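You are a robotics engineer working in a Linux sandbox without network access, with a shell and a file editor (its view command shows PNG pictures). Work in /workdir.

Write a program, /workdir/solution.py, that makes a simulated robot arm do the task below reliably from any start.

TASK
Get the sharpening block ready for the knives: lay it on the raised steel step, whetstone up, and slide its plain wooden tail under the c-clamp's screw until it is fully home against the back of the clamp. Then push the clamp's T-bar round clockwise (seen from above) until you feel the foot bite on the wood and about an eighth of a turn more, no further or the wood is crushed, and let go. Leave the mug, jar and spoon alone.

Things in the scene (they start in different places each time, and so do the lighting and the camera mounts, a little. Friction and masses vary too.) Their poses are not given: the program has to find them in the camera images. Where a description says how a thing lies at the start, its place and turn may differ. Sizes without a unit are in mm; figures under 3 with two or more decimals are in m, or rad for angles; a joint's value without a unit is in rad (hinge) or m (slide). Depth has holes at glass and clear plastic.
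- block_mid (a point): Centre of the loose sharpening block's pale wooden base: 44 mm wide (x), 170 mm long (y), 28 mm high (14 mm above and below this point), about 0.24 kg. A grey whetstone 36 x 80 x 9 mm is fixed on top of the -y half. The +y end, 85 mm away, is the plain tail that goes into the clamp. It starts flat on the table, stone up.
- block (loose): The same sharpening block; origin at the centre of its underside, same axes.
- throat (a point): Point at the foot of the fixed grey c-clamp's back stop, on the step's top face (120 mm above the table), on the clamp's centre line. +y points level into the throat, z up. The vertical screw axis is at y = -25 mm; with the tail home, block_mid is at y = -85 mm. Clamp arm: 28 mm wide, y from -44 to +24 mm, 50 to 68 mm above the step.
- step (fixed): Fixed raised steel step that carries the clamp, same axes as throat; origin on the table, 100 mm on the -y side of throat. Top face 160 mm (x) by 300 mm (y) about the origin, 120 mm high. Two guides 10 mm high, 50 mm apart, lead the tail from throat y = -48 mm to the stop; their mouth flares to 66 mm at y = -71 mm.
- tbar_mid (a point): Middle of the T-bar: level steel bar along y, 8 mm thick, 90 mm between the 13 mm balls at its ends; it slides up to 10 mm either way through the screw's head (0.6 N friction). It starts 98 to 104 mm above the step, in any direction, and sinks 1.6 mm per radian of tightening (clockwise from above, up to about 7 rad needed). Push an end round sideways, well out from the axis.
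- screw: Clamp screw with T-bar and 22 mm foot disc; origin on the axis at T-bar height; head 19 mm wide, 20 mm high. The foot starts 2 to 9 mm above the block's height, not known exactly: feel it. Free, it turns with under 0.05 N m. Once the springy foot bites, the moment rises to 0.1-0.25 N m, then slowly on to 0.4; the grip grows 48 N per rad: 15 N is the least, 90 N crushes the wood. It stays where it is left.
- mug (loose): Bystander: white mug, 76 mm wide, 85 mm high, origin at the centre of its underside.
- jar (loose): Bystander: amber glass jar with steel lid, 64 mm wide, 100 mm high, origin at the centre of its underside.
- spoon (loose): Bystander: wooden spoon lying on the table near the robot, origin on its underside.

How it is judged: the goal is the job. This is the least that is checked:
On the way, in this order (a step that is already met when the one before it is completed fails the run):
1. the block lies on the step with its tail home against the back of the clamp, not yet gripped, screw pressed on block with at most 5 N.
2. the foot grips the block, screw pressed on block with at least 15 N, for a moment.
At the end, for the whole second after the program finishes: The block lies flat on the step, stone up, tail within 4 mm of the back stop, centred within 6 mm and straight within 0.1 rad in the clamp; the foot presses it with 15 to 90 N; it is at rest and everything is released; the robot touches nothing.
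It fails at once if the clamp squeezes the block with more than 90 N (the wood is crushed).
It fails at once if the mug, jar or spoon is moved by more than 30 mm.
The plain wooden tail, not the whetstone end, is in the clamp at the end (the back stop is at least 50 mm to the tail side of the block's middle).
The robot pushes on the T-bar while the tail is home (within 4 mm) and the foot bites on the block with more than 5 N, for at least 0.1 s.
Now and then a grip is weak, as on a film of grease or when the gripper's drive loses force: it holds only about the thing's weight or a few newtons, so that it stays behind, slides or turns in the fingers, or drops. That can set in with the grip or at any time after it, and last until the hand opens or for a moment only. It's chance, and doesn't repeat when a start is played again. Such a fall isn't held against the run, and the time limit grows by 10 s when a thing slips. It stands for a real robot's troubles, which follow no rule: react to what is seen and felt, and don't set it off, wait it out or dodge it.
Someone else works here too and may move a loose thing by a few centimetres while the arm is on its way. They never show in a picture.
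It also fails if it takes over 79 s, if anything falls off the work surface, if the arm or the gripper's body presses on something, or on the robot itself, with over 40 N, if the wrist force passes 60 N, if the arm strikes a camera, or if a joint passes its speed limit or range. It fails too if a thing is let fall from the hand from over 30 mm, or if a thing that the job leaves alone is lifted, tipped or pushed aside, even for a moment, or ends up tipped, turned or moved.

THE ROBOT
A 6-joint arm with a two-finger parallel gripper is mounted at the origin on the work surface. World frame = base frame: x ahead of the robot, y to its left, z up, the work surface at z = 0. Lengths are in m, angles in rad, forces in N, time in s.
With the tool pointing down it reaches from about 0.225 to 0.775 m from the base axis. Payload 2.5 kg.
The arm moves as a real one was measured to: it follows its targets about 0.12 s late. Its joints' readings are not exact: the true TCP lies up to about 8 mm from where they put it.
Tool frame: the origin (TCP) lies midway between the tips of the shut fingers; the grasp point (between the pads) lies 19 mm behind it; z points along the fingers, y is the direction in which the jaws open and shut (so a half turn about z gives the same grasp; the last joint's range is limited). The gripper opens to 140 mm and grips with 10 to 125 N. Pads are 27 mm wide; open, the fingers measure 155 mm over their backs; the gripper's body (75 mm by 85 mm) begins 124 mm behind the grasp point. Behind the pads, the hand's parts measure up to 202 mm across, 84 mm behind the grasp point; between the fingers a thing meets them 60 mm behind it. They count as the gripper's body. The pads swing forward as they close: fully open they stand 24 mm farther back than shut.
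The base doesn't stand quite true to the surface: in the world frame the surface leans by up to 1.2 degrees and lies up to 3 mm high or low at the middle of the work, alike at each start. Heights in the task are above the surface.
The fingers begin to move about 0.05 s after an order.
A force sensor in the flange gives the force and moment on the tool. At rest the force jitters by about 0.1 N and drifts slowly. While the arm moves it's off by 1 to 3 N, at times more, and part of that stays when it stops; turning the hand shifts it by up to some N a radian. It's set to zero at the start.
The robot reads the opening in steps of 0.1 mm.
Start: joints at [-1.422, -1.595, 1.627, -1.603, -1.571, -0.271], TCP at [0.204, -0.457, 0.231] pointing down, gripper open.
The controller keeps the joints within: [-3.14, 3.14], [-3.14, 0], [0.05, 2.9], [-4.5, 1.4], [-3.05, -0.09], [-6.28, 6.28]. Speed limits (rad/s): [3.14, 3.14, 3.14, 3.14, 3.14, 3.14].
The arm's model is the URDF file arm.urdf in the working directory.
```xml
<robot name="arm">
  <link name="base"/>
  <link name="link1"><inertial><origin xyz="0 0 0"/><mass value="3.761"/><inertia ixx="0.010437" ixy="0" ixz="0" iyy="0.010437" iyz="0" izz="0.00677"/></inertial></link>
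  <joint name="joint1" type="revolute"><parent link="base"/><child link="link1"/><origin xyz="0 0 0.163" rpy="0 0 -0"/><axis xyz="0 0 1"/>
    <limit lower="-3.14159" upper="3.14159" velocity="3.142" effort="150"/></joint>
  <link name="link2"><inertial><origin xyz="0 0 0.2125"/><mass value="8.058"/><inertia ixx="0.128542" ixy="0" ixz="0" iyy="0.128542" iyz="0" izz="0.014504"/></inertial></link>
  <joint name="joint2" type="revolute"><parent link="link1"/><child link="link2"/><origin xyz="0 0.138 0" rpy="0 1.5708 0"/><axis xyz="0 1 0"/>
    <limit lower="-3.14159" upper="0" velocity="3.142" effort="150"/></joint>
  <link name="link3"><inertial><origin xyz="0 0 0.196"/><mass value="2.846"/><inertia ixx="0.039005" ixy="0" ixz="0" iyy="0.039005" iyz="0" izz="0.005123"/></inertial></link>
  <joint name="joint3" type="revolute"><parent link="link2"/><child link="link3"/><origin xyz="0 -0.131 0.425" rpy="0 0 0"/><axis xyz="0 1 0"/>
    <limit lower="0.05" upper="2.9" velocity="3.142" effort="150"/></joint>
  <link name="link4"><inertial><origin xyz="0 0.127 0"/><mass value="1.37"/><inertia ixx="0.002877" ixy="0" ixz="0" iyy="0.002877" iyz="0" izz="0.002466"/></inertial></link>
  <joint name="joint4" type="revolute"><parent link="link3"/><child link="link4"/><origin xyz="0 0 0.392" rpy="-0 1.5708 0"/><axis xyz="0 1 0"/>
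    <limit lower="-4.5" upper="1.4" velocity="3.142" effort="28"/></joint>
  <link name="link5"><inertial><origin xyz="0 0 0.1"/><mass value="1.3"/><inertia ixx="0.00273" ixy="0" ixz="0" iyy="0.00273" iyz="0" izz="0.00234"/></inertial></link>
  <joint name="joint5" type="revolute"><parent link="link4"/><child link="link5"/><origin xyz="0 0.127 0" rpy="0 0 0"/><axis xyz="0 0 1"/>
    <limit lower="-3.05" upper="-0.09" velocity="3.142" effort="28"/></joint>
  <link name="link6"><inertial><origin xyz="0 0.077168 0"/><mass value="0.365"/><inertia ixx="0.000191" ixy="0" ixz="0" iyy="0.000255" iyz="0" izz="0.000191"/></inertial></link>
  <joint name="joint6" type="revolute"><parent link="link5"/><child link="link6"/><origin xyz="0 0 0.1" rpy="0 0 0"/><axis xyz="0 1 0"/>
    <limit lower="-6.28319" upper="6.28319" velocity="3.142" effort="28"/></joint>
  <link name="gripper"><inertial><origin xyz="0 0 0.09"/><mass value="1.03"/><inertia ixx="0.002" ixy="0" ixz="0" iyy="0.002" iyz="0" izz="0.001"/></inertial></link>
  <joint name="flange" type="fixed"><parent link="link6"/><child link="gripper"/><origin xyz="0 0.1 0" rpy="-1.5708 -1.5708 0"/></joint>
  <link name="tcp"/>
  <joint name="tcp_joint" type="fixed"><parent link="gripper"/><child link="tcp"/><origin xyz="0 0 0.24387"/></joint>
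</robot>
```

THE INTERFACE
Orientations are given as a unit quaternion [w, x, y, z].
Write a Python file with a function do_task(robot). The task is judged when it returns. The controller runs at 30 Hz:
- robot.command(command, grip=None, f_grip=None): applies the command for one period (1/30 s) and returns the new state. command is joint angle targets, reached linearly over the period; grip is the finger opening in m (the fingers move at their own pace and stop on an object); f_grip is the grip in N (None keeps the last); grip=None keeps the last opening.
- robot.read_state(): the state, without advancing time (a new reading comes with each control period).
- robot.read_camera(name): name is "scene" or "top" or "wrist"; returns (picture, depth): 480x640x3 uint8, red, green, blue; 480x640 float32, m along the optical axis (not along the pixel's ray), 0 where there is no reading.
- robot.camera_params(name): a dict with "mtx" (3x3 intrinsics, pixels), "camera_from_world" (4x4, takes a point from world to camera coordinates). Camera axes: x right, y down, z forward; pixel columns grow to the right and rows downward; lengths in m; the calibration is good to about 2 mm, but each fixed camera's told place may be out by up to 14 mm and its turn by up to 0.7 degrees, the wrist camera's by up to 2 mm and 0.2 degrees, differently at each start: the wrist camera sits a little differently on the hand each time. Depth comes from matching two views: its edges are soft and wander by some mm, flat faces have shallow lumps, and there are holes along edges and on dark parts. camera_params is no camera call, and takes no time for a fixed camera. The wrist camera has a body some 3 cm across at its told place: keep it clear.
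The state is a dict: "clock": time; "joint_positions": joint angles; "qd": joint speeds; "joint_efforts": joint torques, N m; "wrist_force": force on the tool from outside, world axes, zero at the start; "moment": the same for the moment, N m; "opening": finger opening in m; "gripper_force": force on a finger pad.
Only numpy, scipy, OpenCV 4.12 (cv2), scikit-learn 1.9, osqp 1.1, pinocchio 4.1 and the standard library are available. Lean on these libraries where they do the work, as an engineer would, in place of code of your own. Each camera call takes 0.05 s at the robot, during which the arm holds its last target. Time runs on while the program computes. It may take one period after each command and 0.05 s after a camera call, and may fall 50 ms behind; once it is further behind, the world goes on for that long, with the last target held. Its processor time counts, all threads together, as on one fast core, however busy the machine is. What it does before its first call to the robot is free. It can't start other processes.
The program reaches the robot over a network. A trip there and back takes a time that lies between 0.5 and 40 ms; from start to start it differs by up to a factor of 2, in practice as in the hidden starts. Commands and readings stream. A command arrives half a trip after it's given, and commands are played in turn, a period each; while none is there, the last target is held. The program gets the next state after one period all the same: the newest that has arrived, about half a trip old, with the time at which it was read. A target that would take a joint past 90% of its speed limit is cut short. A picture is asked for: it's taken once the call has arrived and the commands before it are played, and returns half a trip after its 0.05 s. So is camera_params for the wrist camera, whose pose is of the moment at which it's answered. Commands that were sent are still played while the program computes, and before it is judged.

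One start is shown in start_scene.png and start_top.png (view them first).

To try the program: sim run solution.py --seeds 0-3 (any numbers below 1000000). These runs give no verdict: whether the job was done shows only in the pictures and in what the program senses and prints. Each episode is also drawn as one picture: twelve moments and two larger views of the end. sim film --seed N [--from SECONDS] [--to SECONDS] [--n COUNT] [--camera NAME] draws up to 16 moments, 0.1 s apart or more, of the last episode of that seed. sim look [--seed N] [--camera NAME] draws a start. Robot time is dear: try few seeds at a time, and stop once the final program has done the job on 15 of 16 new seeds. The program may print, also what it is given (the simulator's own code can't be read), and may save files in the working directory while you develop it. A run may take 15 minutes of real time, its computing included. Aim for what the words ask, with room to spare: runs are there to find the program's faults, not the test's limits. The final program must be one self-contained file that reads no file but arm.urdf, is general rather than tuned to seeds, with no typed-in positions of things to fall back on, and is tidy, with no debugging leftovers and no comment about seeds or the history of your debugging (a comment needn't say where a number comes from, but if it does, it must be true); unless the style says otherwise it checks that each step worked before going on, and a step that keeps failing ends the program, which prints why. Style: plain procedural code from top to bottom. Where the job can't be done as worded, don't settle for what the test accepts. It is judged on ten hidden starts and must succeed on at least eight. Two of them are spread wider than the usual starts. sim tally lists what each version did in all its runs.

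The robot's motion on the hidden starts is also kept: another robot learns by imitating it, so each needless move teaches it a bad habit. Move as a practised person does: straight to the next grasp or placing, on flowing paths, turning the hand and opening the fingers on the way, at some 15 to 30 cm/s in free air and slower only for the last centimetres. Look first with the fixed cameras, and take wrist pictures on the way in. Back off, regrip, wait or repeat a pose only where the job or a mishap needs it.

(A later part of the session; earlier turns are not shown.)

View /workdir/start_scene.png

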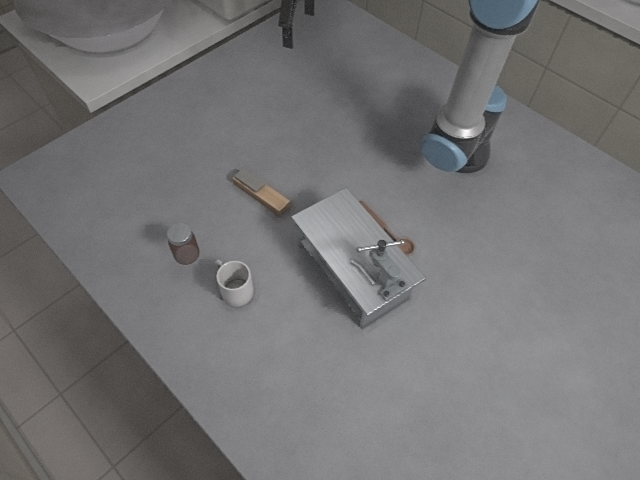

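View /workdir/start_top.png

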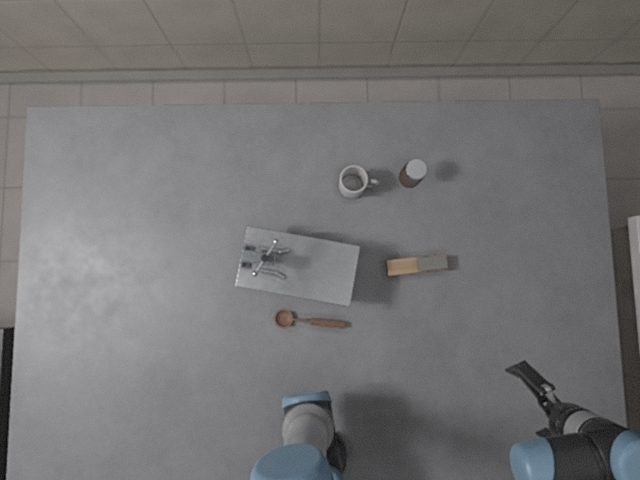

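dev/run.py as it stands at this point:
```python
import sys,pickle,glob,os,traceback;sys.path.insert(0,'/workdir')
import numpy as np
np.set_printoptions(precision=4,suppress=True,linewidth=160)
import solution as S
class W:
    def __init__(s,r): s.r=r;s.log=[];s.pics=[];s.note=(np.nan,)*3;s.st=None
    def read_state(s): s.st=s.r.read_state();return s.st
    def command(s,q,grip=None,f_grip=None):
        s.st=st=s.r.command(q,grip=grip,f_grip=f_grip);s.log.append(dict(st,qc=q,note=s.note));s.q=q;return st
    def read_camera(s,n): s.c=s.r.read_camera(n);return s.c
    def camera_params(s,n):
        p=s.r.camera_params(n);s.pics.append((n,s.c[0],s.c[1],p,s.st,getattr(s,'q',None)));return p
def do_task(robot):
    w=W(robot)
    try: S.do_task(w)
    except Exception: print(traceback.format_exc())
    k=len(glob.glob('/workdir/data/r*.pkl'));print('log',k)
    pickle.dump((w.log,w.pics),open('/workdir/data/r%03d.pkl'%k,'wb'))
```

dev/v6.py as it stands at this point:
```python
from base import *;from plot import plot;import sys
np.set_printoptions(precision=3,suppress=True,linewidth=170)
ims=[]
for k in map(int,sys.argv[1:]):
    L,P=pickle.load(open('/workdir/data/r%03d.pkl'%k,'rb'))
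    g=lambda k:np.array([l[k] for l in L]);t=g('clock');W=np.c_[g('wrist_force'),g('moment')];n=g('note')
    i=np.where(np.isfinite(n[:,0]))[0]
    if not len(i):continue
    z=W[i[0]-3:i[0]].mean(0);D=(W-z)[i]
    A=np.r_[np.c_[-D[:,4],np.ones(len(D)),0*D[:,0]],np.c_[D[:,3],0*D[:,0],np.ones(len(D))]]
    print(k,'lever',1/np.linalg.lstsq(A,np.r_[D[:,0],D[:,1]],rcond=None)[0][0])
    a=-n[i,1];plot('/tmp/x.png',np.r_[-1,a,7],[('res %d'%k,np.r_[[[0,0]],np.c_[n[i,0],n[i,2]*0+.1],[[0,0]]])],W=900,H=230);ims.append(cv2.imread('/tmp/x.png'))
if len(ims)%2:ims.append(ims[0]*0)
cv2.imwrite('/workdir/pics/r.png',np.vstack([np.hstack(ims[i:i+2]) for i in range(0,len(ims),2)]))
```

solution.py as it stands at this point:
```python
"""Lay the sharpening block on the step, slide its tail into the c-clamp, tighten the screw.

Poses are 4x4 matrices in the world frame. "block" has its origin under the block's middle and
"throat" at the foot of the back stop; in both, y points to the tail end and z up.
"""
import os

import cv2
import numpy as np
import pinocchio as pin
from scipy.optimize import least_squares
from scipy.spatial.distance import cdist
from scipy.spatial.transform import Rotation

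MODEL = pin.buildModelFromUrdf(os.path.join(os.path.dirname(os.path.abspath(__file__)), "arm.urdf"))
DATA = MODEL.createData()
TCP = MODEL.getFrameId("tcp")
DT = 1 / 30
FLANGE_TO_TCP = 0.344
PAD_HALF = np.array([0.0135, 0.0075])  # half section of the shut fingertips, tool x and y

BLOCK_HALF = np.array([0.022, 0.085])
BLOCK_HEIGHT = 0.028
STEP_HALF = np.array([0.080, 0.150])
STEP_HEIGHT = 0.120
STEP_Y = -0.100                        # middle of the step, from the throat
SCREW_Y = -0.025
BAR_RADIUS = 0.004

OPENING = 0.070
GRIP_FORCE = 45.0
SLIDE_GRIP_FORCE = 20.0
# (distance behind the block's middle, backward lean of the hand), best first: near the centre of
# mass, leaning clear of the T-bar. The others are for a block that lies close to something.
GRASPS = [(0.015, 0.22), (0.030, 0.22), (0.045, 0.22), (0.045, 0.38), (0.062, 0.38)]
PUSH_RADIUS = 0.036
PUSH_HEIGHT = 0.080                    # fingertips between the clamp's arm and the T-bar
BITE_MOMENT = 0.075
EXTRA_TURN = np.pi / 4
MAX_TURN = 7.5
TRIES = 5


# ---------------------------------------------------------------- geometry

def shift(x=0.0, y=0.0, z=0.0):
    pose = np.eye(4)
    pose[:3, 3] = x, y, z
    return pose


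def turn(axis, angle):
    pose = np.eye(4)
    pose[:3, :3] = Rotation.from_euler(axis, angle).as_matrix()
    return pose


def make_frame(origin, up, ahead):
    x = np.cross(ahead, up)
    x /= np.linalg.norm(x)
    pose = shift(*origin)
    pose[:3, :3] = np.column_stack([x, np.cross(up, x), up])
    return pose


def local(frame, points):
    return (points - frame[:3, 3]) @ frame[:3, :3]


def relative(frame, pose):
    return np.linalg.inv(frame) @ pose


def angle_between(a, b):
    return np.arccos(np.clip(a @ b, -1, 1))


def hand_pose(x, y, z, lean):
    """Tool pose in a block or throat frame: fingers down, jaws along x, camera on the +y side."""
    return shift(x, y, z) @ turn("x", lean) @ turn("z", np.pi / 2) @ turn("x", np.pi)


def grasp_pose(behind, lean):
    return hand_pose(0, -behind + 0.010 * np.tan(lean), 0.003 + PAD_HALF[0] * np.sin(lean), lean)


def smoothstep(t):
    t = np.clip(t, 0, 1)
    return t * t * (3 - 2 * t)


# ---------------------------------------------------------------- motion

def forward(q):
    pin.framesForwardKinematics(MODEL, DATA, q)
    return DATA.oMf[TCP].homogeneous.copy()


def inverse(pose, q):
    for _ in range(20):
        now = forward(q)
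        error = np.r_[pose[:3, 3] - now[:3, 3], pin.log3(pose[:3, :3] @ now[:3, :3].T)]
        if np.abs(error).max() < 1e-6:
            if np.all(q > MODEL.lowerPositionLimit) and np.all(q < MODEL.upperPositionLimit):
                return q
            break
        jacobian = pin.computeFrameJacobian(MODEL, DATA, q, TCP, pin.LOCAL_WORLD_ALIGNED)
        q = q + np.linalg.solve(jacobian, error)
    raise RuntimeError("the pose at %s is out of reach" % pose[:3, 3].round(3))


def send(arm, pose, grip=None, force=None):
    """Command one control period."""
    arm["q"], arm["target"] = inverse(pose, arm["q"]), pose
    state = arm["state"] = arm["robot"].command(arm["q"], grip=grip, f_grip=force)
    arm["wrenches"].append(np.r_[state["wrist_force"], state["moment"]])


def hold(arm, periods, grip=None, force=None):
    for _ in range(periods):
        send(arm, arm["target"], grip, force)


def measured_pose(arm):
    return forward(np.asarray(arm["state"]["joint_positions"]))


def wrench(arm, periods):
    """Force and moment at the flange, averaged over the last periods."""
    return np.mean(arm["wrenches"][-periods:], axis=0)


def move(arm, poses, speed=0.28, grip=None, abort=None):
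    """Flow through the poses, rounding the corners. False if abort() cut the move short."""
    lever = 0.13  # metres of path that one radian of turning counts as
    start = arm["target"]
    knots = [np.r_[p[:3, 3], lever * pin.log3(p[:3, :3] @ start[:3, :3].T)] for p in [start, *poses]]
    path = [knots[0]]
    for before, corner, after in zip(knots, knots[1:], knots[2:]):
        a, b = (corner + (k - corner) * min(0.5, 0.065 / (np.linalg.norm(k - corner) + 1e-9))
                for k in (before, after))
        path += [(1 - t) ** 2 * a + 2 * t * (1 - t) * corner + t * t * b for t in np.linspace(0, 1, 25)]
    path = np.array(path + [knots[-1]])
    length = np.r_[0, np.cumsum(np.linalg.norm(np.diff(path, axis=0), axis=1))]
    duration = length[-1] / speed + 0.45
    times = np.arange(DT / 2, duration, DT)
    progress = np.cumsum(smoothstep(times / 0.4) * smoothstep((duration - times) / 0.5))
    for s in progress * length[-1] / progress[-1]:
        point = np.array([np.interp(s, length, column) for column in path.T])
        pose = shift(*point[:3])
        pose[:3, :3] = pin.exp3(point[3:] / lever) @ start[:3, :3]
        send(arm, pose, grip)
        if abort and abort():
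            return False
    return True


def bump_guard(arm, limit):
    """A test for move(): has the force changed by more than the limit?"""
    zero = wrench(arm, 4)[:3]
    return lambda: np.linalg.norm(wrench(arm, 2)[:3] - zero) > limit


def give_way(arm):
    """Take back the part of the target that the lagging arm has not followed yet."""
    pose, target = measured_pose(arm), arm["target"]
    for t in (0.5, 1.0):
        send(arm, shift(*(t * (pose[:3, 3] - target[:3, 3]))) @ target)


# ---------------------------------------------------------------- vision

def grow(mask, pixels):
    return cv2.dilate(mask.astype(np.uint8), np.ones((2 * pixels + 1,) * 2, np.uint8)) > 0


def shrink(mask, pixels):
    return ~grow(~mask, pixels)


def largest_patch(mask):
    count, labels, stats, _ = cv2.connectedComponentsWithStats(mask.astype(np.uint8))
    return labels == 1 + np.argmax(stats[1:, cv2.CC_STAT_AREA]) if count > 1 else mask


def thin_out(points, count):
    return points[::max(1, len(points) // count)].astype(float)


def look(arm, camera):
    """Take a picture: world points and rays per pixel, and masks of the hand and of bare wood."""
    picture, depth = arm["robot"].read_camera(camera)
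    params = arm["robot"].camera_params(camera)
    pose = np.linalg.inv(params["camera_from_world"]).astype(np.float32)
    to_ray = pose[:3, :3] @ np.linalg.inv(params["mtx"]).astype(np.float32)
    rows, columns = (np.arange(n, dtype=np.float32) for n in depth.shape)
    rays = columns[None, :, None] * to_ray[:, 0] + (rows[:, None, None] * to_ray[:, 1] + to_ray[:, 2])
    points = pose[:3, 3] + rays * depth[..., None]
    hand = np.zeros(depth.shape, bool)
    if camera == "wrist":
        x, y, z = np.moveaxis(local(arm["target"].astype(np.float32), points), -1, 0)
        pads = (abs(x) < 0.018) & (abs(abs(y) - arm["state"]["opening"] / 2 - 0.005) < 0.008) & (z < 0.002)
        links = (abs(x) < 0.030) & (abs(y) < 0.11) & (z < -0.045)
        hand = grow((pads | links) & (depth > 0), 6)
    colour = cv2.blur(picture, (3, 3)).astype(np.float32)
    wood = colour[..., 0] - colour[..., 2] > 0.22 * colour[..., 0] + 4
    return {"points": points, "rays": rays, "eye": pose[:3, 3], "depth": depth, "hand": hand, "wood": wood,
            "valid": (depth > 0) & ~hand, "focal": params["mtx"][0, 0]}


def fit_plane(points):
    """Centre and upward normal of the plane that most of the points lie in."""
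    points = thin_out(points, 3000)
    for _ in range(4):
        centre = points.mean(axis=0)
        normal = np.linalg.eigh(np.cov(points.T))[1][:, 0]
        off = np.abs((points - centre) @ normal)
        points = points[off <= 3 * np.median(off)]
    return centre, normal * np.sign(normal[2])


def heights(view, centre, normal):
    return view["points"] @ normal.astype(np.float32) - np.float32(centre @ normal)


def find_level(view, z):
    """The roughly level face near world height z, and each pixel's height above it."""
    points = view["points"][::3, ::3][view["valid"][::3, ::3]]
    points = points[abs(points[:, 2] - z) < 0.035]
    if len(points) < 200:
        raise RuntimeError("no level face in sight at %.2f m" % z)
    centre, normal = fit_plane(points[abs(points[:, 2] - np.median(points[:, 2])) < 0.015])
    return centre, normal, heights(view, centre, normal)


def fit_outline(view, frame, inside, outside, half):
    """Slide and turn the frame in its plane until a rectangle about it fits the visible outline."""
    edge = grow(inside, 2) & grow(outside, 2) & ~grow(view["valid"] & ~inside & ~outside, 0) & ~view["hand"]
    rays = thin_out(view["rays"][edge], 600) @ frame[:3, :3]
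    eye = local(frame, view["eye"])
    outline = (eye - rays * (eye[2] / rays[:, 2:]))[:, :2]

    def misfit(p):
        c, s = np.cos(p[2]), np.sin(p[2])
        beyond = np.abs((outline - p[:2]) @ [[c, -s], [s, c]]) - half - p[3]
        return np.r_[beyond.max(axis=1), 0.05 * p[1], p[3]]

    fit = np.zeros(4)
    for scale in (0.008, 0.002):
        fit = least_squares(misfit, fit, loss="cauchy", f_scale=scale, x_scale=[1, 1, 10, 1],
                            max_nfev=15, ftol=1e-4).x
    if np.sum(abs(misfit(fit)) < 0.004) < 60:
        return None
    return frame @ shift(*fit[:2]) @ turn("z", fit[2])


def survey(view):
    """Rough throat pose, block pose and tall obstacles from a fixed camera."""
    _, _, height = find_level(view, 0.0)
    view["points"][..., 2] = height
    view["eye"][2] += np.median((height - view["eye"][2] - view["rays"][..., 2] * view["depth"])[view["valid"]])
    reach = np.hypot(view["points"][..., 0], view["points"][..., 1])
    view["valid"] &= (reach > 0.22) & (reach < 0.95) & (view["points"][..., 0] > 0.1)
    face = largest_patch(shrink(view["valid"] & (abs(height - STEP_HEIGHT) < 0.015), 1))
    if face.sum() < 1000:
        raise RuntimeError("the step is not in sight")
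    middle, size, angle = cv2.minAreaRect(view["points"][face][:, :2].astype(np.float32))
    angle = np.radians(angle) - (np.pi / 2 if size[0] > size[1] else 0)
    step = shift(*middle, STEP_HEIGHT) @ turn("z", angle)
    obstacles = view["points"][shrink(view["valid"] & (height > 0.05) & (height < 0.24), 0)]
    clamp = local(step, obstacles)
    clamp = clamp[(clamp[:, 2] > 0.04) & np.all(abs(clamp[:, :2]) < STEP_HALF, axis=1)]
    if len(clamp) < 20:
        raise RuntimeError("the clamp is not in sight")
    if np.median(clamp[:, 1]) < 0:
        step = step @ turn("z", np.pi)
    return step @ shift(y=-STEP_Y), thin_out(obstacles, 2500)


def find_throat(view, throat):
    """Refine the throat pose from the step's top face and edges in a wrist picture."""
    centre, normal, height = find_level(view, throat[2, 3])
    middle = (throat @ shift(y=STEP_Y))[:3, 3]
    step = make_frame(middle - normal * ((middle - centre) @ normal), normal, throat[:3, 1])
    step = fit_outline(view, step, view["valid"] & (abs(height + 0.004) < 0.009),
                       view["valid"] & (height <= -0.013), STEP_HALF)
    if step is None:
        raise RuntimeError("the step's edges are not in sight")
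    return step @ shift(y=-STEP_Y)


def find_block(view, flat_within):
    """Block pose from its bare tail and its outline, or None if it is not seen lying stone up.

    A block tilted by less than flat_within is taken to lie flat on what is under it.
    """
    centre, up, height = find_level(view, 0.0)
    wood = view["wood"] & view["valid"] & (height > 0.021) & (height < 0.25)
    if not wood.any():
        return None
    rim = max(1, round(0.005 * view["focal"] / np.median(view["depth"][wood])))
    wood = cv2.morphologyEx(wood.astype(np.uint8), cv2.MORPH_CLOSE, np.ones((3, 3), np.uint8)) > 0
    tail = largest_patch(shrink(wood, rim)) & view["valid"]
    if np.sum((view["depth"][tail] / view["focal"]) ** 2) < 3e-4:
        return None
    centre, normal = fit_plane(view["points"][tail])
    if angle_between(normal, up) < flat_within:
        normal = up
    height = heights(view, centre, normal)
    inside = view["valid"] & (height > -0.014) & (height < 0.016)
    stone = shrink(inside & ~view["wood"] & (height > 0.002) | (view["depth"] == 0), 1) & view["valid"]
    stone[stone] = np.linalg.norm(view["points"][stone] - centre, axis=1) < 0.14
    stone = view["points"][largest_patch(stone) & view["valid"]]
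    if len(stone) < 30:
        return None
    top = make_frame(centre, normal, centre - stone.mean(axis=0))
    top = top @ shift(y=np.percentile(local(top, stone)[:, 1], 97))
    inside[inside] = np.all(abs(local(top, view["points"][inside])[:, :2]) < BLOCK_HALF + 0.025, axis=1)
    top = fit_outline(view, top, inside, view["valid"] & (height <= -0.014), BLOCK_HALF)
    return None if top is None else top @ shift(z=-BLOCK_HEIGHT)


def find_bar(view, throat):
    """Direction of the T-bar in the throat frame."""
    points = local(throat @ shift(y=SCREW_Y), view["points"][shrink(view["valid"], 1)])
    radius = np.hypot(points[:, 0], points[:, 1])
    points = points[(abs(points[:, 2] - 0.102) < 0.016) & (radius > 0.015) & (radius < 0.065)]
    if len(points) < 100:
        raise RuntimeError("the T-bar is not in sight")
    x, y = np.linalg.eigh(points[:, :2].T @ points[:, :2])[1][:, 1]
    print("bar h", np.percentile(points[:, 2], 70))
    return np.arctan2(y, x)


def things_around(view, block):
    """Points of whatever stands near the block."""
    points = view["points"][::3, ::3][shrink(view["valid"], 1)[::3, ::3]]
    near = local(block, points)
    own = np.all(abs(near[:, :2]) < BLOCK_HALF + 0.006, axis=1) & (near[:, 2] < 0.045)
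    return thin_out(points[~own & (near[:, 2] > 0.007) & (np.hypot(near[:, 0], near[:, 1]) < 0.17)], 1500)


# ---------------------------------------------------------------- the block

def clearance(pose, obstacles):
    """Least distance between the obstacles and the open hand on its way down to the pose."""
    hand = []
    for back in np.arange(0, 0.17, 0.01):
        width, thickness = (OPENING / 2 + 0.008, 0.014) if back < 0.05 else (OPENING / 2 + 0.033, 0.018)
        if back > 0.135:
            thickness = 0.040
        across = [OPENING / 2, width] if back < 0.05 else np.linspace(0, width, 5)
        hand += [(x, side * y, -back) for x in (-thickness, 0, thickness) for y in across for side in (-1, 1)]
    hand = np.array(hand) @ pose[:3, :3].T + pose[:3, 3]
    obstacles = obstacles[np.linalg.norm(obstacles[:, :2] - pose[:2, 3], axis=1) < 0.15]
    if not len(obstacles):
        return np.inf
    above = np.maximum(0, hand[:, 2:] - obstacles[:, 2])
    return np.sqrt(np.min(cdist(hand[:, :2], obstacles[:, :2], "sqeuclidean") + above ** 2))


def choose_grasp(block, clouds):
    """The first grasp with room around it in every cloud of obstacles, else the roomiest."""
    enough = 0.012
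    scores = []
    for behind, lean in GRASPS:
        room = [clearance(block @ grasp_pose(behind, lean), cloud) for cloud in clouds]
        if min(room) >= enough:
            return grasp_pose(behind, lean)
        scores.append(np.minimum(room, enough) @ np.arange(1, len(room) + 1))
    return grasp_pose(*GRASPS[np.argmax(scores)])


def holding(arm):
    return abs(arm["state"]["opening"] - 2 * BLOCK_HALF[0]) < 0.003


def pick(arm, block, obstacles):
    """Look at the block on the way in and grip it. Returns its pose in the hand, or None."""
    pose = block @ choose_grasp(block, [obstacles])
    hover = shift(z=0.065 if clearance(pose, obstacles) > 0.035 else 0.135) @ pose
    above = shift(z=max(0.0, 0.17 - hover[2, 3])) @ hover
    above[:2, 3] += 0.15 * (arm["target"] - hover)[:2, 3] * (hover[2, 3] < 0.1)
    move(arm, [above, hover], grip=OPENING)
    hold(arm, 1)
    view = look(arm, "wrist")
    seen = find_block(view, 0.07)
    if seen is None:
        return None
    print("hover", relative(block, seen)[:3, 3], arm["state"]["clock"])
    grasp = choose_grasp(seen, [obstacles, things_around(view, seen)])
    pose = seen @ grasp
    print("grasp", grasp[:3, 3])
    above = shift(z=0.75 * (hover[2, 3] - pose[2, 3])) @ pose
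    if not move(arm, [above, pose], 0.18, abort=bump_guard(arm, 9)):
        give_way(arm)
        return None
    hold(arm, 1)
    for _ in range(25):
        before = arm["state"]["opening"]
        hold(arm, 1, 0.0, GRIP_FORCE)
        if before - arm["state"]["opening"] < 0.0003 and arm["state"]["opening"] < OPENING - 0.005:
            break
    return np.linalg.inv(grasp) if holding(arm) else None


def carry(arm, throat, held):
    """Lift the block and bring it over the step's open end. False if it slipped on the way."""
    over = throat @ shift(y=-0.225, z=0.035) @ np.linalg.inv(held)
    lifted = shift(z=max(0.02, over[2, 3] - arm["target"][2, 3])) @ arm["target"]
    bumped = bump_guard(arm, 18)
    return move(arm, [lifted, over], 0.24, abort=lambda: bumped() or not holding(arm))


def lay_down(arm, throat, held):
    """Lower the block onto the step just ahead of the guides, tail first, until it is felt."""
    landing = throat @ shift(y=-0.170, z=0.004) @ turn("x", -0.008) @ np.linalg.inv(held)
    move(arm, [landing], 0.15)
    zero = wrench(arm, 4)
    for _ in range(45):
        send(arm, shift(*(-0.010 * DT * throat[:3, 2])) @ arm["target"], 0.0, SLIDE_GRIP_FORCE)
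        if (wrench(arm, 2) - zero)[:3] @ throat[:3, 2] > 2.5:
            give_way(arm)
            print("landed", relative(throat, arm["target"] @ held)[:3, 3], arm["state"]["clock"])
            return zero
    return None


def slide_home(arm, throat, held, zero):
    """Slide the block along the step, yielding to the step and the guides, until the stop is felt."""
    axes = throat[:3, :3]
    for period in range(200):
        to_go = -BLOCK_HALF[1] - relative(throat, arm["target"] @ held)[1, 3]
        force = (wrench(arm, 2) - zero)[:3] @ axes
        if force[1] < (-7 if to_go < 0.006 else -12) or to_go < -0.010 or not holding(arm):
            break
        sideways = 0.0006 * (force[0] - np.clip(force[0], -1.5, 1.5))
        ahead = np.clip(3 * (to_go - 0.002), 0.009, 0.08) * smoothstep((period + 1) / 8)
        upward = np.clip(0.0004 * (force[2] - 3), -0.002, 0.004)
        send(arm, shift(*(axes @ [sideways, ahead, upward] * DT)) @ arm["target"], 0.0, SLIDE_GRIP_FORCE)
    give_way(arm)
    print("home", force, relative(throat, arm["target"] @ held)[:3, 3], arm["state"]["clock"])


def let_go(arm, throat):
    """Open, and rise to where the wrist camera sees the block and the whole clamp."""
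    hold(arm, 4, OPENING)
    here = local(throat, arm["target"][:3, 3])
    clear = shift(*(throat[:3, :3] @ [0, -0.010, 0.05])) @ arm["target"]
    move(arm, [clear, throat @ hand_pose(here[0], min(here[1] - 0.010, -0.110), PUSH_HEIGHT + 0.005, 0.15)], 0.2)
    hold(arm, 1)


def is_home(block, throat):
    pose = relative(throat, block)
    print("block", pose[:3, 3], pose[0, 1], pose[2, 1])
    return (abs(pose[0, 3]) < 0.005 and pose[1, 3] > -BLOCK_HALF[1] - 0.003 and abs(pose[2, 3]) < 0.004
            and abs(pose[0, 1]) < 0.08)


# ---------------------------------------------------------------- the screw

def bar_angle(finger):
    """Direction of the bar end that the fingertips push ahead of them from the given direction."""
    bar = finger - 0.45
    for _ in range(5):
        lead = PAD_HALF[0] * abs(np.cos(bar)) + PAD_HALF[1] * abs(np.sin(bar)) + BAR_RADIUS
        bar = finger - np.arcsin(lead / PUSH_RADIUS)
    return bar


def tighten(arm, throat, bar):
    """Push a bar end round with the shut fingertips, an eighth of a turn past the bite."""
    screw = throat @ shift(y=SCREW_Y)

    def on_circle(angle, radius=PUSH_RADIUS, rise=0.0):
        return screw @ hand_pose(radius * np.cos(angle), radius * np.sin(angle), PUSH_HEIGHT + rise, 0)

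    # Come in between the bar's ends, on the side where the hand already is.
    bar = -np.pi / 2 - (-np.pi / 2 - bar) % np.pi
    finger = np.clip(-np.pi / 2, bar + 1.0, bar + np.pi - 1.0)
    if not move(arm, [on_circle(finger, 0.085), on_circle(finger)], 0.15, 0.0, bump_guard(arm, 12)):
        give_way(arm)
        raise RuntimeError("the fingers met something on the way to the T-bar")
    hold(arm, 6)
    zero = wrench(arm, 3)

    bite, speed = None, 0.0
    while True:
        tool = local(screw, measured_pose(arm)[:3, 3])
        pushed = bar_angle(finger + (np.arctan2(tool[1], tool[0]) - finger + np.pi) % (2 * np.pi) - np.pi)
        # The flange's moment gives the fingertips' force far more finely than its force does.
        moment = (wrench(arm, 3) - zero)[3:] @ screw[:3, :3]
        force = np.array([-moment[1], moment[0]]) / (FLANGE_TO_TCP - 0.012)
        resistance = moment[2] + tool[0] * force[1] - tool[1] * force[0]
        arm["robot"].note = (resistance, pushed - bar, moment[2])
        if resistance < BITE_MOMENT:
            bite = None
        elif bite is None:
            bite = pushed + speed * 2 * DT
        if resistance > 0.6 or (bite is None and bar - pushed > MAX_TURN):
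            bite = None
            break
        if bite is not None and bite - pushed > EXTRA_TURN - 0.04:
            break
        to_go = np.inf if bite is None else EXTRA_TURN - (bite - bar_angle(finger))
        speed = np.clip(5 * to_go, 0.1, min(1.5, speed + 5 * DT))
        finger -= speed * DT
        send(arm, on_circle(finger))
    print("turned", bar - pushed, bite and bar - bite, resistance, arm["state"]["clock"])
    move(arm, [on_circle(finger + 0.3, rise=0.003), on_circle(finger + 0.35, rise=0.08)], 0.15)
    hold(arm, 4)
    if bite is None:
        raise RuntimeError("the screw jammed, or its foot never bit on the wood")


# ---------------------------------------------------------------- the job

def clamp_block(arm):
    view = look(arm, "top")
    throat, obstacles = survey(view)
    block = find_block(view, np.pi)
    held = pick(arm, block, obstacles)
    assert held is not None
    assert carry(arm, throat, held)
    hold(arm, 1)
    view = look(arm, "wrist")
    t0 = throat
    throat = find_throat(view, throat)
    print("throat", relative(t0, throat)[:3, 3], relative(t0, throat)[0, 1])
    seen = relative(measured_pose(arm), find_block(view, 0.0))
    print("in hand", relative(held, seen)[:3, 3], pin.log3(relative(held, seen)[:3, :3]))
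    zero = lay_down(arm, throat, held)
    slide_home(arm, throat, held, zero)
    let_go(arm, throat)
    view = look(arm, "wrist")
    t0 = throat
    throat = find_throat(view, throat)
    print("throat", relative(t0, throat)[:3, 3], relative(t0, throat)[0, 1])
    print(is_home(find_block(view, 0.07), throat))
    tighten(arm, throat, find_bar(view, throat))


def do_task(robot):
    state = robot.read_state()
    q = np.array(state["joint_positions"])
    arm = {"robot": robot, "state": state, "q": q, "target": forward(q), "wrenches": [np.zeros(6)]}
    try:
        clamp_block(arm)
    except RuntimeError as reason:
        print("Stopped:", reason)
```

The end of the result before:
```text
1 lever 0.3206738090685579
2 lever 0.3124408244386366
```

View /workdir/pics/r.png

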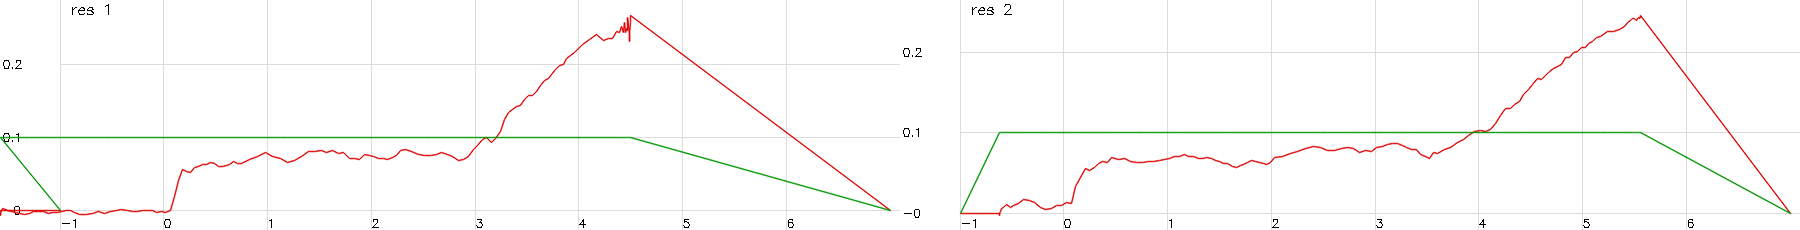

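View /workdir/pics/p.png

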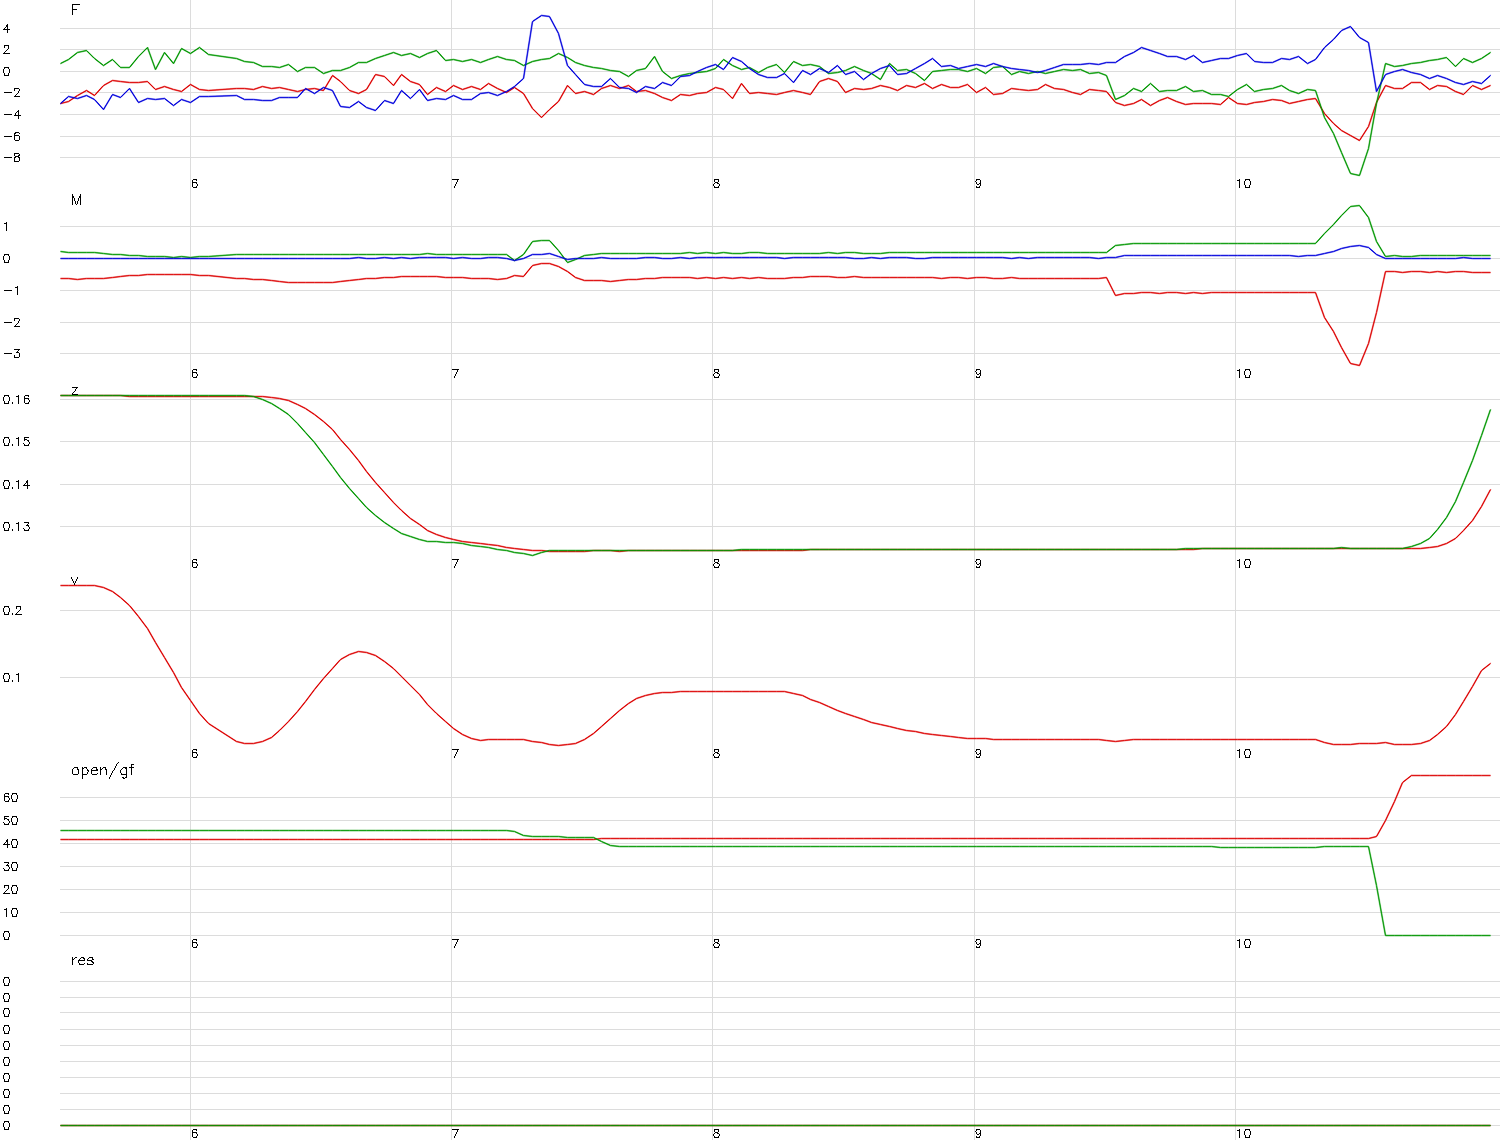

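```bash
cd /workdir; python3 - <<'E'
s=open('solution.py').read()
s=s.replace('''FLANGE_TO_TCP = 0.344
''','''SENSOR_TO_BAR = 0.325                  # from the point the wrist moment refers to, to the fingers' contact
''')
s=s.replace('''SLIDE_GRIP_FORCE = 20.0
''','')
s=s.replace('''BLOCK_HEIGHT = 0.028
''','''BLOCK_HEIGHT = 0.028
BLOCK_WEIGHT = 2.4
''')
s=s.replace('''PUSH_RADIUS = 0.036''','PUSH_RADIUS = 0.038')
s=s.replace('''BITE_MOMENT = 0.075
''','''BITE_RISE = 0.035                      # N m above the free-running moment: the foot is felt
BITE_DELAY = 0.2                       # rad that this rise takes to build up
''')
s=s.replace('''TRIES = 5''','TRIES = 6')
s=s.replace('''def send(arm, pose, grip=None, force=None):''','def send(arm, pose, grip=None):').replace('f_grip=force','f_grip=GRIP_FORCE')
s=s.replace('''def hold(arm, periods, grip=None, force=None):''','def hold(arm, periods, grip=None):').replace('send(arm, arm["target"], grip, force)','send(arm, arm["target"], grip)')
a=s.index('def survey(view)');b=s.index('def find_throat')
s=s[:a]+'''def survey(view):
    """Rough throat pose and the points of all tall things, from a fixed camera."""
    _, _, height = find_level(view, 0.0)
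    points = np.dstack([view["points"][..., :2], height])
    reach = np.hypot(points[..., 0], points[..., 1])
    near = view["valid"] & (reach > 0.22) & (reach < 0.95) & (points[..., 0] > 0.1)
    face = largest_patch(shrink(near & (abs(height - STEP_HEIGHT) < 0.015), 1))
    if face.sum() < 1000:
        raise RuntimeError("the step is not in sight")
    middle, size, angle = cv2.minAreaRect(points[face][:, :2].astype(np.float32))
    step = shift(*middle, STEP_HEIGHT) @ turn("z", np.radians(angle) - (np.pi / 2 if size[0] > size[1] else 0))
    obstacles = points[near & (height > 0.05) & (height < 0.24)]
    clamp = local(step, obstacles)
    clamp = clamp[(clamp[:, 2] > 0.04) & np.all(abs(clamp[:, :2]) < STEP_HALF, axis=1)]
    if len(clamp) < 20:
        raise RuntimeError("the clamp is not in sight")
    if np.median(clamp[:, 1]) < 0:
        step = step @ turn("z", np.pi)
    return step @ shift(y=-STEP_Y), thin_out(obstacles, 2500)


'''+s[b:]
s=s.replace('''& ~grow(view["valid"] & ~inside & ~outside, 0) & ~view["hand"]''','''& (inside | outside | (view["depth"] == 0)) & ~view["hand"]''')
s=s.replace('''def find_bar(''','''def rough_block(view):
    """Block pose from a fixed camera, stood on the table or the step; None if it is not seen."""
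    block = find_block(view, np.pi)
    if block is None:
        return None
    z = STEP_HEIGHT if block[2, 3] > STEP_HEIGHT / 2 else 0.0
    return make_frame([*block[:2, 3], z], [0, 0, 1], block[:3, 1])


def find_bar(''')
a=s.index('def holding(arm)');b=s.index('# ---------------------------------------------------------------- the screw')
s=s[:a]+'''def holding(arm):
    return 0.040 < arm["state"]["opening"] < 0.046


def wrist_view(arm):
    hold(arm, 1)
    return look(arm, "wrist")


def hand_is_over(arm, block):
    pose = relative(block @ grasp_pose(*GRASPS[0]), arm["target"])
    offset = local(block, arm["target"][:3, 3])
    return np.hypot(*offset[:2]) < 0.07 and offset[2] > 0.05 and np.linalg.norm(pin.log3(pose[:3, :3])) < 0.6


def go_over(arm, block, obstacles):
    """Bring the open hand above the block, higher if something tall stands close to it."""
    pose = block @ choose_grasp(block, [obstacles])
    low = clearance(pose, obstacles) > 0.035 or block[2, 3] > STEP_HEIGHT / 2
    hover = shift(z=0.065 if low else 0.135) @ pose
    path = [hover]
    if hover[2, 3] < TRAVEL_HEIGHT:
        lead_in = 0.15 * (arm["target"] - hover)[:2, 3] if low else (0, 0)
        path.insert(0, shift(*lead_in, TRAVEL_HEIGHT - hover[2, 3]) @ hover)
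    if arm["target"][2, 3] < TRAVEL_HEIGHT - 0.02:
        path.insert(0, shift(z=TRAVEL_HEIGHT - arm["target"][2, 3]) @ arm["target"])
    move(arm, path, grip=OPENING)


def search(arm):
    """Find a block that has got out of sight: from higher up, then with the fixed cameras."""
    move(arm, [shift(z=max(0.0, 0.30 - arm["target"][2, 3])) @ arm["target"]], grip=OPENING)
    block = find_block(wrist_view(arm), FLAT)
    for camera in ("top", "scene"):
        if block is None:
            block = rough_block(look(arm, camera))
    if block is None:
        raise RuntimeError("the block is nowhere to be seen lying stone up")
    return block


def grip(arm, block, clouds):
    """Go down and close on the block. Returns its pose in the hand, or None."""
    if block[2, 2] < np.cos(0.6):
        raise RuntimeError("the block has come to rest too steeply to be gripped")
    grasp = choose_grasp(block, clouds)
    pose = block @ grasp
    if clearance(pose, clouds[-1]) < 0.002:
        raise RuntimeError("there is no room for the hand around the block")
    print("grasp", grasp[:3, 3], clearance(pose, clouds[-1]))
    above = shift(z=0.75 * (arm["target"] - pose)[2, 3]) @ pose
    if not move(arm, [above, pose], 0.18, OPENING, bump_guard(arm, 9)):
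        give_way(arm)
        return None
    hold(arm, 1)
    arm["tare"] = wrench(arm, 4) - [0, 0, BLOCK_WEIGHT, 0, 0, 0]
    for _ in range(25):
        before = arm["state"]["opening"]
        hold(arm, 1, 0.0)
        if before - arm["state"]["opening"] < 0.0003 and arm["state"]["opening"] < OPENING - 0.005:
            break
    return np.linalg.inv(grasp) if holding(arm) else None


def touch_down(arm, up, depth, speed):
    """Creep down until the block is felt to land. False if it has not within the depth."""
    arm["tare"] = wrench(arm, 4)
    for _ in range(round(depth / speed / DT)):
        send(arm, shift(*(-speed * DT * up)) @ arm["target"])
        if (wrench(arm, 2) - arm["tare"])[:3] @ up > 2.5:
            give_way(arm)
            return True
    return False


def put_back(arm, source):
    """After a slip, set whatever still hangs in the fingers down where it was picked up."""
    hold(arm, 5)
    if arm["state"]["opening"] < 0.02:
        return
    height = (arm["target"] - source)[2, 3]
    move(arm, [shift(z=height) @ source, shift(z=min(height, 0.030)) @ source], 0.15)
    if arm["state"]["opening"] > 0.02:
        touch_down(arm, np.array([0, 0, 1.0]), min(height, 0.030), 0.018)


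def carry(arm, throat, held):
    """Lift the block and bring it over the step's open end. False if it slipped on the way."""
    over = throat @ shift(y=-0.225, z=0.035) @ np.linalg.inv(held)
    lifted = shift(z=max(0.02, (over - arm["target"])[2, 3])) @ arm["target"]
    bumped = bump_guard(arm, 22)
    return move(arm, [lifted, over], 0.24, abort=lambda: bumped() or not holding(arm))


def lay_down(arm, throat, held):
    """Lower the block onto the step just short of the guides, the tail a shade first."""
    landing = throat @ shift(y=-0.170, z=0.004) @ turn("x", -0.008) @ np.linalg.inv(held)
    bumped = bump_guard(arm, 8)
    if not move(arm, [landing], 0.15, abort=lambda: bumped() or arm["state"]["opening"] < 0.02):
        give_way(arm)
        return False
    landed = touch_down(arm, throat[:3, 2], 0.008, 0.010)
    print("landed", landed, relative(throat, arm["target"] @ held)[:3, 3], arm["state"]["clock"])
    return landed and holding(arm)


def clears_bar(held):
    """With the block held like this and home, does the hand stay behind the T-bar's sweep?"""
    hand = shift(y=-BLOCK_HALF[1]) @ np.linalg.inv(held)
    front = hand @ [0.019, 0, (0.100 - hand[2, 3]) / hand[2, 2], 1]
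    return front[1] < SCREW_Y - 0.066


def slide_home(arm, throat, held):
    """Slide the block along the step, yielding to the step and the guides, until the stop is felt."""
    axes = throat[:3, :3]
    for period in range(200):
        to_go = -BLOCK_HALF[1] - relative(throat, arm["target"] @ held)[1, 3]
        force = (wrench(arm, 2) - arm["tare"])[:3] @ axes
        if force[1] < (-7 if to_go < 0.006 else -12) or to_go < -0.007 or not holding(arm):
            break
        sideways = 0.0008 * (force[0] - np.clip(force[0], -1.5, 1.5))
        ahead = np.clip(3.5 * (to_go - 0.001), 0.010, 0.08) * smoothstep((period + 1) / 8)
        upward = np.clip(0.0004 * (force[2] - 3), -0.002, 0.004)
        send(arm, shift(*(axes @ [sideways, ahead, upward] * DT)) @ arm["target"])
    give_way(arm)
    print("home", force, relative(throat, arm["target"] @ held)[:3, 3], arm["state"]["clock"])


def in_lane(block, throat):
    """Does the block lie flat on the step, pointing into the guides?"""
    tail = relative(throat, block @ shift(y=BLOCK_HALF[1]))
    return abs(tail[0, 3]) < 0.012 and abs(tail[2, 3]) < 0.004 and tail[1, 1] > np.cos(0.2)


def is_home(block, throat):
    pose = relative(throat, block)
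    print("block", pose[:3, 3], pose[0, 1], pose[2, 1])
    return (in_lane(block, throat) and abs(pose[0, 3]) < 0.005 and abs(pose[0, 1]) < 0.08
            and pose[1, 3] > -BLOCK_HALF[1] - 0.003)


def insert(arm, throat, held, on_step):
    """Take the gripped block as far towards home as the grip allows. Returns the refined throat."""
    source = arm["target"]
    if on_step:
        along = local(throat, (source @ held)[:3, 3])[1]
        move(arm, [throat @ shift(y=along, z=0.0005) @ np.linalg.inv(held)], 0.05)
        slide_home(arm, throat, held)
        return throat
    seen = None
    if carry(arm, throat, held):
        view = wrist_view(arm)
        throat, seen = find_throat(view, throat), find_block(view, 0.0)
    if seen is not None:
        d = relative(held, relative(arm["target"], seen))
        print("in hand", d[:3, 3], pin.log3(d[:3, :3]))
    if seen is None or not holding(arm) or angle_between(seen[:3, 2], throat[:3, 2]) > 0.4:
        print("The block slipped in the fingers.")
        put_back(arm, source)
        return throat
    held = relative(arm["target"], seen)
    if lay_down(arm, throat, held) and clears_bar(held):
        slide_home(arm, throat, held)
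    return throat


def let_go(arm, throat):
    """Open, and rise to where the wrist camera sees the block, and on the step the clamp too."""
    for _ in range(15):
        hold(arm, 1, OPENING)
        if arm["state"]["opening"] > OPENING - 0.012:
            break
    x, y, z = local(throat, arm["target"][:3, 3])
    if abs(x) < 0.03 and y > -0.15 and z > 0:
        clear = shift(*(throat[:3, :3] @ [0, -0.010, 0.05])) @ arm["target"]
        move(arm, [clear, throat @ hand_pose(0, min(y - 0.010, -0.112), PUSH_HEIGHT + 0.005, 0.15)], 0.2)
    else:
        rise = (STEP_HEIGHT if z > 0 else 0.0) + 0.07 - arm["target"][2, 3]
        if rise > 0.005:
            move(arm, [shift(z=rise) @ arm["target"]], 0.2)


'''+s[b:]
a=s.index('def tighten(');b=s.index('def do_task')
s=s[:a]+'''def screw_moment(arm, screw, tare):
    """The moment with which the screw resists the fingers.

    The sideways force is read from the wrist's moment, which is far less noisy than its force.
    """
    x, y, _ = local(screw, measured_pose(arm)[:3, 3])
    moment = (wrench(arm, 3) - tare)[3:] @ screw[:3, :3]
    return moment[2] + (x * moment[0] + y * moment[1]) / SENSOR_TO_BAR


def tighten(arm, throat, bar):
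    """Push a bar end round with the shut fingertips, an eighth of a turn past the bite."""
    screw = throat @ shift(y=SCREW_Y)

    def on_circle(angle, radius=PUSH_RADIUS, rise=0.0):
        return screw @ hand_pose(radius * np.cos(angle), radius * np.sin(angle), PUSH_HEIGHT + rise, 0)

    # Come in between the bar's ends, from the side where the hand is, and up behind one of them.
    bar = -np.pi / 2 - (-np.pi / 2 - bar) % np.pi
    finger = bar + 0.8
    entry = np.clip(-np.pi / 2, finger, bar + np.pi - 1.0)
    if not move(arm, [on_circle(entry, 0.072), on_circle(finger)], 0.15, 0.0, bump_guard(arm, 12)):
        give_way(arm)
        raise RuntimeError("the fingers met something on the way to the T-bar")
    hold(arm, 5)
    tare = wrench(arm, 3)

    turns, moments = [], []
    free, bite, speed, trouble = np.inf, None, 0.0, None
    while trouble is None:
        x, y, _ = local(screw, measured_pose(arm)[:3, 3])
        turned = bar - bar_angle(finger + np.angle((x + 1j * y) * np.exp(-1j * finger)))
        moment = screw_moment(arm, screw, tare)
        arm["robot"].note = (moment, -turned, free)
        if turned > 0.3:
            turns.append(turned)
            moments.append(moment)
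        if bite is None and turned > 0.9:
            free = np.median(np.array(moments)[np.array(turns) < turned - 0.35][-45:])
            if moment > free + BITE_RISE:
                bite = turned - BITE_DELAY
        elif moment < free + BITE_RISE / 2:
            bite = None
        to_go = np.inf if bite is None else bite + EXTRA_TURN - (bar - bar_angle(finger))
        if to_go < 0:
            break
        if moment > 0.55:
            trouble = "the screw is jammed"
        elif turned > MAX_TURN:
            trouble = "the foot never bit on the wood"
        elif turned > 1.2 and max(moments[-15:]) < 0.012:
            trouble = "the fingers are not pushing the T-bar"
        speed = np.clip(np.sqrt(10 * to_go), 0.2, min(1.5, speed + 5 * DT))
        finger -= speed * DT
        send(arm, on_circle(finger))
    hold(arm, 4)
    moment = screw_moment(arm, screw, tare)
    print("turned", bar - bar_angle(finger), "bite", bite, "free", free, "end", moment, arm["state"]["clock"])
    arm["robot"].info = (throat, bar)
    move(arm, [on_circle(finger + 0.25, rise=0.004), on_circle(finger + 0.3, rise=0.08)], 0.15)
    hold(arm, 4)
    if trouble or moment < free + BITE_RISE:
        raise RuntimeError(trouble or "the foot's grip did not build up")


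# ---------------------------------------------------------------- the job

def clamp_block(arm):
    view = look(arm, "top")
    throat, obstacles = survey(view)
    block = rough_block(view)
    if block is None:
        block = rough_block(look(arm, "scene"))
    view = None

    for _ in range(TRIES):
        if block is None:
            block, view = search(arm), None
        if view is None or not hand_is_over(arm, block):
            go_over(arm, block, obstacles)
            view = wrist_view(arm)
            b0 = block
            block = find_block(view, FLAT)
            if block is None:
                continue
            print("hover", relative(b0, block)[:3, 3], relative(b0, block)[0, 1], arm["state"]["clock"])
        held = grip(arm, block, [obstacles, things_around(view, block)])
        if held is not None:
            throat = insert(arm, throat, held, in_lane(block, throat))
        let_go(arm, throat)
        view = wrist_view(arm)
        block = find_block(view, FLAT)
        if block is not None and block[2, 3] > STEP_HEIGHT - 0.02:
            throat = find_throat(view, throat)
            if is_home(block, throat):
                tighten(arm, throat, find_bar(view, throat))
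                return
        print("The block is not home yet.")
    raise RuntimeError("the block could not be brought home in %d tries" % TRIES)


'''+s[b:]
s=s.replace('''OPENING = 0.070
''','''FLAT = 0.07                            # a block seen tilted by less than this lies flat
TRAVEL_HEIGHT = 0.17
OPENING = 0.070
''')
s=s.replace('''        clamp_block(arm)
''','''        clamp_block(arm)
        print("The block is home and clamped.")
''')
open('solution.py','w').write(s)

r=open('dev/run.py').read()
r=r.replace('''    k=len(glob''','''    if hasattr(w,'info'):
        th,bar=w.info;st=w.st;w.note=(np.nan,)*3
        arm={"robot":w,"state":st,"q":w.q,"target":S.forward(w.q),"wrenches":[np.zeros(6)]}
        S.move(arm,[th@S.hand_pose(0,-.12,.16,.1),th@S.hand_pose(0,-.112,.085,.15)]);S.hold(arm,15,.07);v=S.wrist_view(arm);th=S.find_throat(v,th)
        print('CHECK',S.is_home(S.find_block(v,.07),th),'turn mod pi',(bar-S.find_bar(v,th))%np.pi)
    k=len(glob''')
open('dev/run.py','w').write(r)
E
sed -i 's/np.c_\[n\[i,0\],n\[i,2\]\*0+.1\]/np.c_[n[i,0],np.nan_to_num(n[i,2],posinf=0)]/' dev/v6.py
sim run dev/run.py --seeds 3-6
```

```text
seed 3: ran (25.51 s, 0.5 s of it while the program computed)
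  peaks (forces smoothed over 0.04 s; joint_speed as a share of its limit): {'wrist_N': 12.26, 'joint_speed': 0.52}; upsets: ['block was moved 25 mm at 1.0 s']
  printed:
    hover [-0.0139  0.0353 -0.0064] -0.021275557827975754 2.4417
    grasp [ 0.     -0.0128  0.0059] 0.09400118614967133
    in hand [-0.0002  0.0001  0.0008] [ 0.0003 -0.0005  0.0051]
    landed True [-0.     -0.17   -0.0004] 7.3667
    home [-1.1073 -8.7578  3.4107] [-0.0001 -0.0866 -0.0007] 9.3
    The block is not home yet.
    hover [-0.007  -0.0063 -0.0055] 0.024124150009853115 12.4583
    grasp [ 0.    -0.041  0.008] 0.04155352605107128
    home [-0.6125 -8.0975  1.338 ] [-0.     -0.0858  0.0001] 14.675
    The block is not home yet.
    Stopped: the block could not be brought home in 6 tries
    log 6
seed 4: ran (19.18 s, 0.16 s of it while the program computed)
  peaks (forces smoothed over 0.04 s; joint_speed as a share of its limit): {'wrist_N': 12.07, 'joint_speed': 0.45}
  printed:
    hover [ 0.0115 -0.0011 -0.0106] -0.023474321420982627 2.375
    grasp [ 0.     -0.0128  0.0059] 0.06637131153601097
    in hand [ 0.0001 -0.0009  0.0009] [-0.0011  0.0012  0.0003]
    landed True [-0.     -0.17   -0.0001] 8.0917
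    home [-1.697  -8.2119  5.9339] [ 0.     -0.0864 -0.0001] 10.025
    block [ 0.0003 -0.0836 -0.    ] 0.005656584802858469 -0.0002613809423356192
    bar h 0.10498597340852214
    turned 3.0256475899015394 bite 2.2379613431039607 free 0.05739980121979541 end 0.16383867140178085 15.0167
    The block is home and clamped.
    block [ 0.0004 -0.0835 -0.    ] 0.004289730257307087 -3.46255233531186e-05
    bar h 0.10021494495405035
    CHECK True turn mod pi 2.9819900051504007
    log 5
seed 5: ran (19.36 s, 0.11 s of it while the program computed)
  peaks (forces smoothed over 0.04 s; joint_speed as a share of its limit): {'wrist_N': 10.71, 'joint_speed': 0.33}
  printed:
    hover [ 0.0008  0.0032 -0.0079] 0.022720525438647998 2.7417
    grasp [ 0.     -0.0128  0.0059] 0.06703483116161243
    in hand [ 0.0006 -0.0007  0.0004] [-0.001   0.0046  0.0016]
    landed True [-0.     -0.17   -0.0004] 7.3333
    home [-1.605  -7.7017  4.6629] [-0.0001 -0.0863 -0.0006] 9.3
    block [ 0.0012 -0.0837 -0.0001] -0.002116399119037532 -0.0001512927872328388
    bar h 0.1053669938174809
    turned 4.4761609227526105 bite 3.686651118617972 free 0.03907175892454258 end 0.1668449313381375 15.3417
    The block is home and clamped.
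    block [ 0.001  -0.0834 -0.    ] -0.0025617568076943178 -0.00020738113384767535
    bar h 0.09834660093447065
    CHECK True turn mod pi 1.2877172916944968
    log 3
seed 6: ran (19.44 s, 0.17 s of it while the program computed)
  peaks (forces smoothed over 0.04 s; joint_speed as a share of its limit): {'wrist_N': 10.55, 'joint_speed': 0.38}
  printed:
    hover [-0.0001  0.0079 -0.0066] -0.019138084119750157 2.6417
    grasp [ 0.     -0.0128  0.0059] 0.09296285155930546
    in hand [ 0.0004 -0.0007  0.0008] [-0.0008  0.0045 -0.0009]
    landed True [-0.0001 -0.17   -0.0002] 7.6167
    home [-0.6527 -7.9732  4.0796] [-0.0001 -0.087  -0.0005] 9.4833
    block [ 0.0004 -0.0829 -0.0002] -0.003810341645793143 0.00013393285975251952
    bar h 0.10516867804403747
    turned 4.283014549511187 bite 3.496632015132823 free 0.06562108686669779 end 0.1929108617409862 15.4417
    The block is home and clamped.
    block [ 0.0005 -0.084  -0.0002] -0.0067545484295231314 9.582804057740423e-05
    bar h 0.09823628779415551
    CHECK True turn mod pi 1.0979977034548565
    log 4
seed 3 drawn, picture: /workdir/pics/film_31_3.png
seed 4 drawn, picture: /workdir/pics/film_31_4.png
seed 5 drawn, picture: /workdir/pics/film_31_5.png
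seed 6 drawn, picture: /workdir/pics/film_31_6.png
4 run
```

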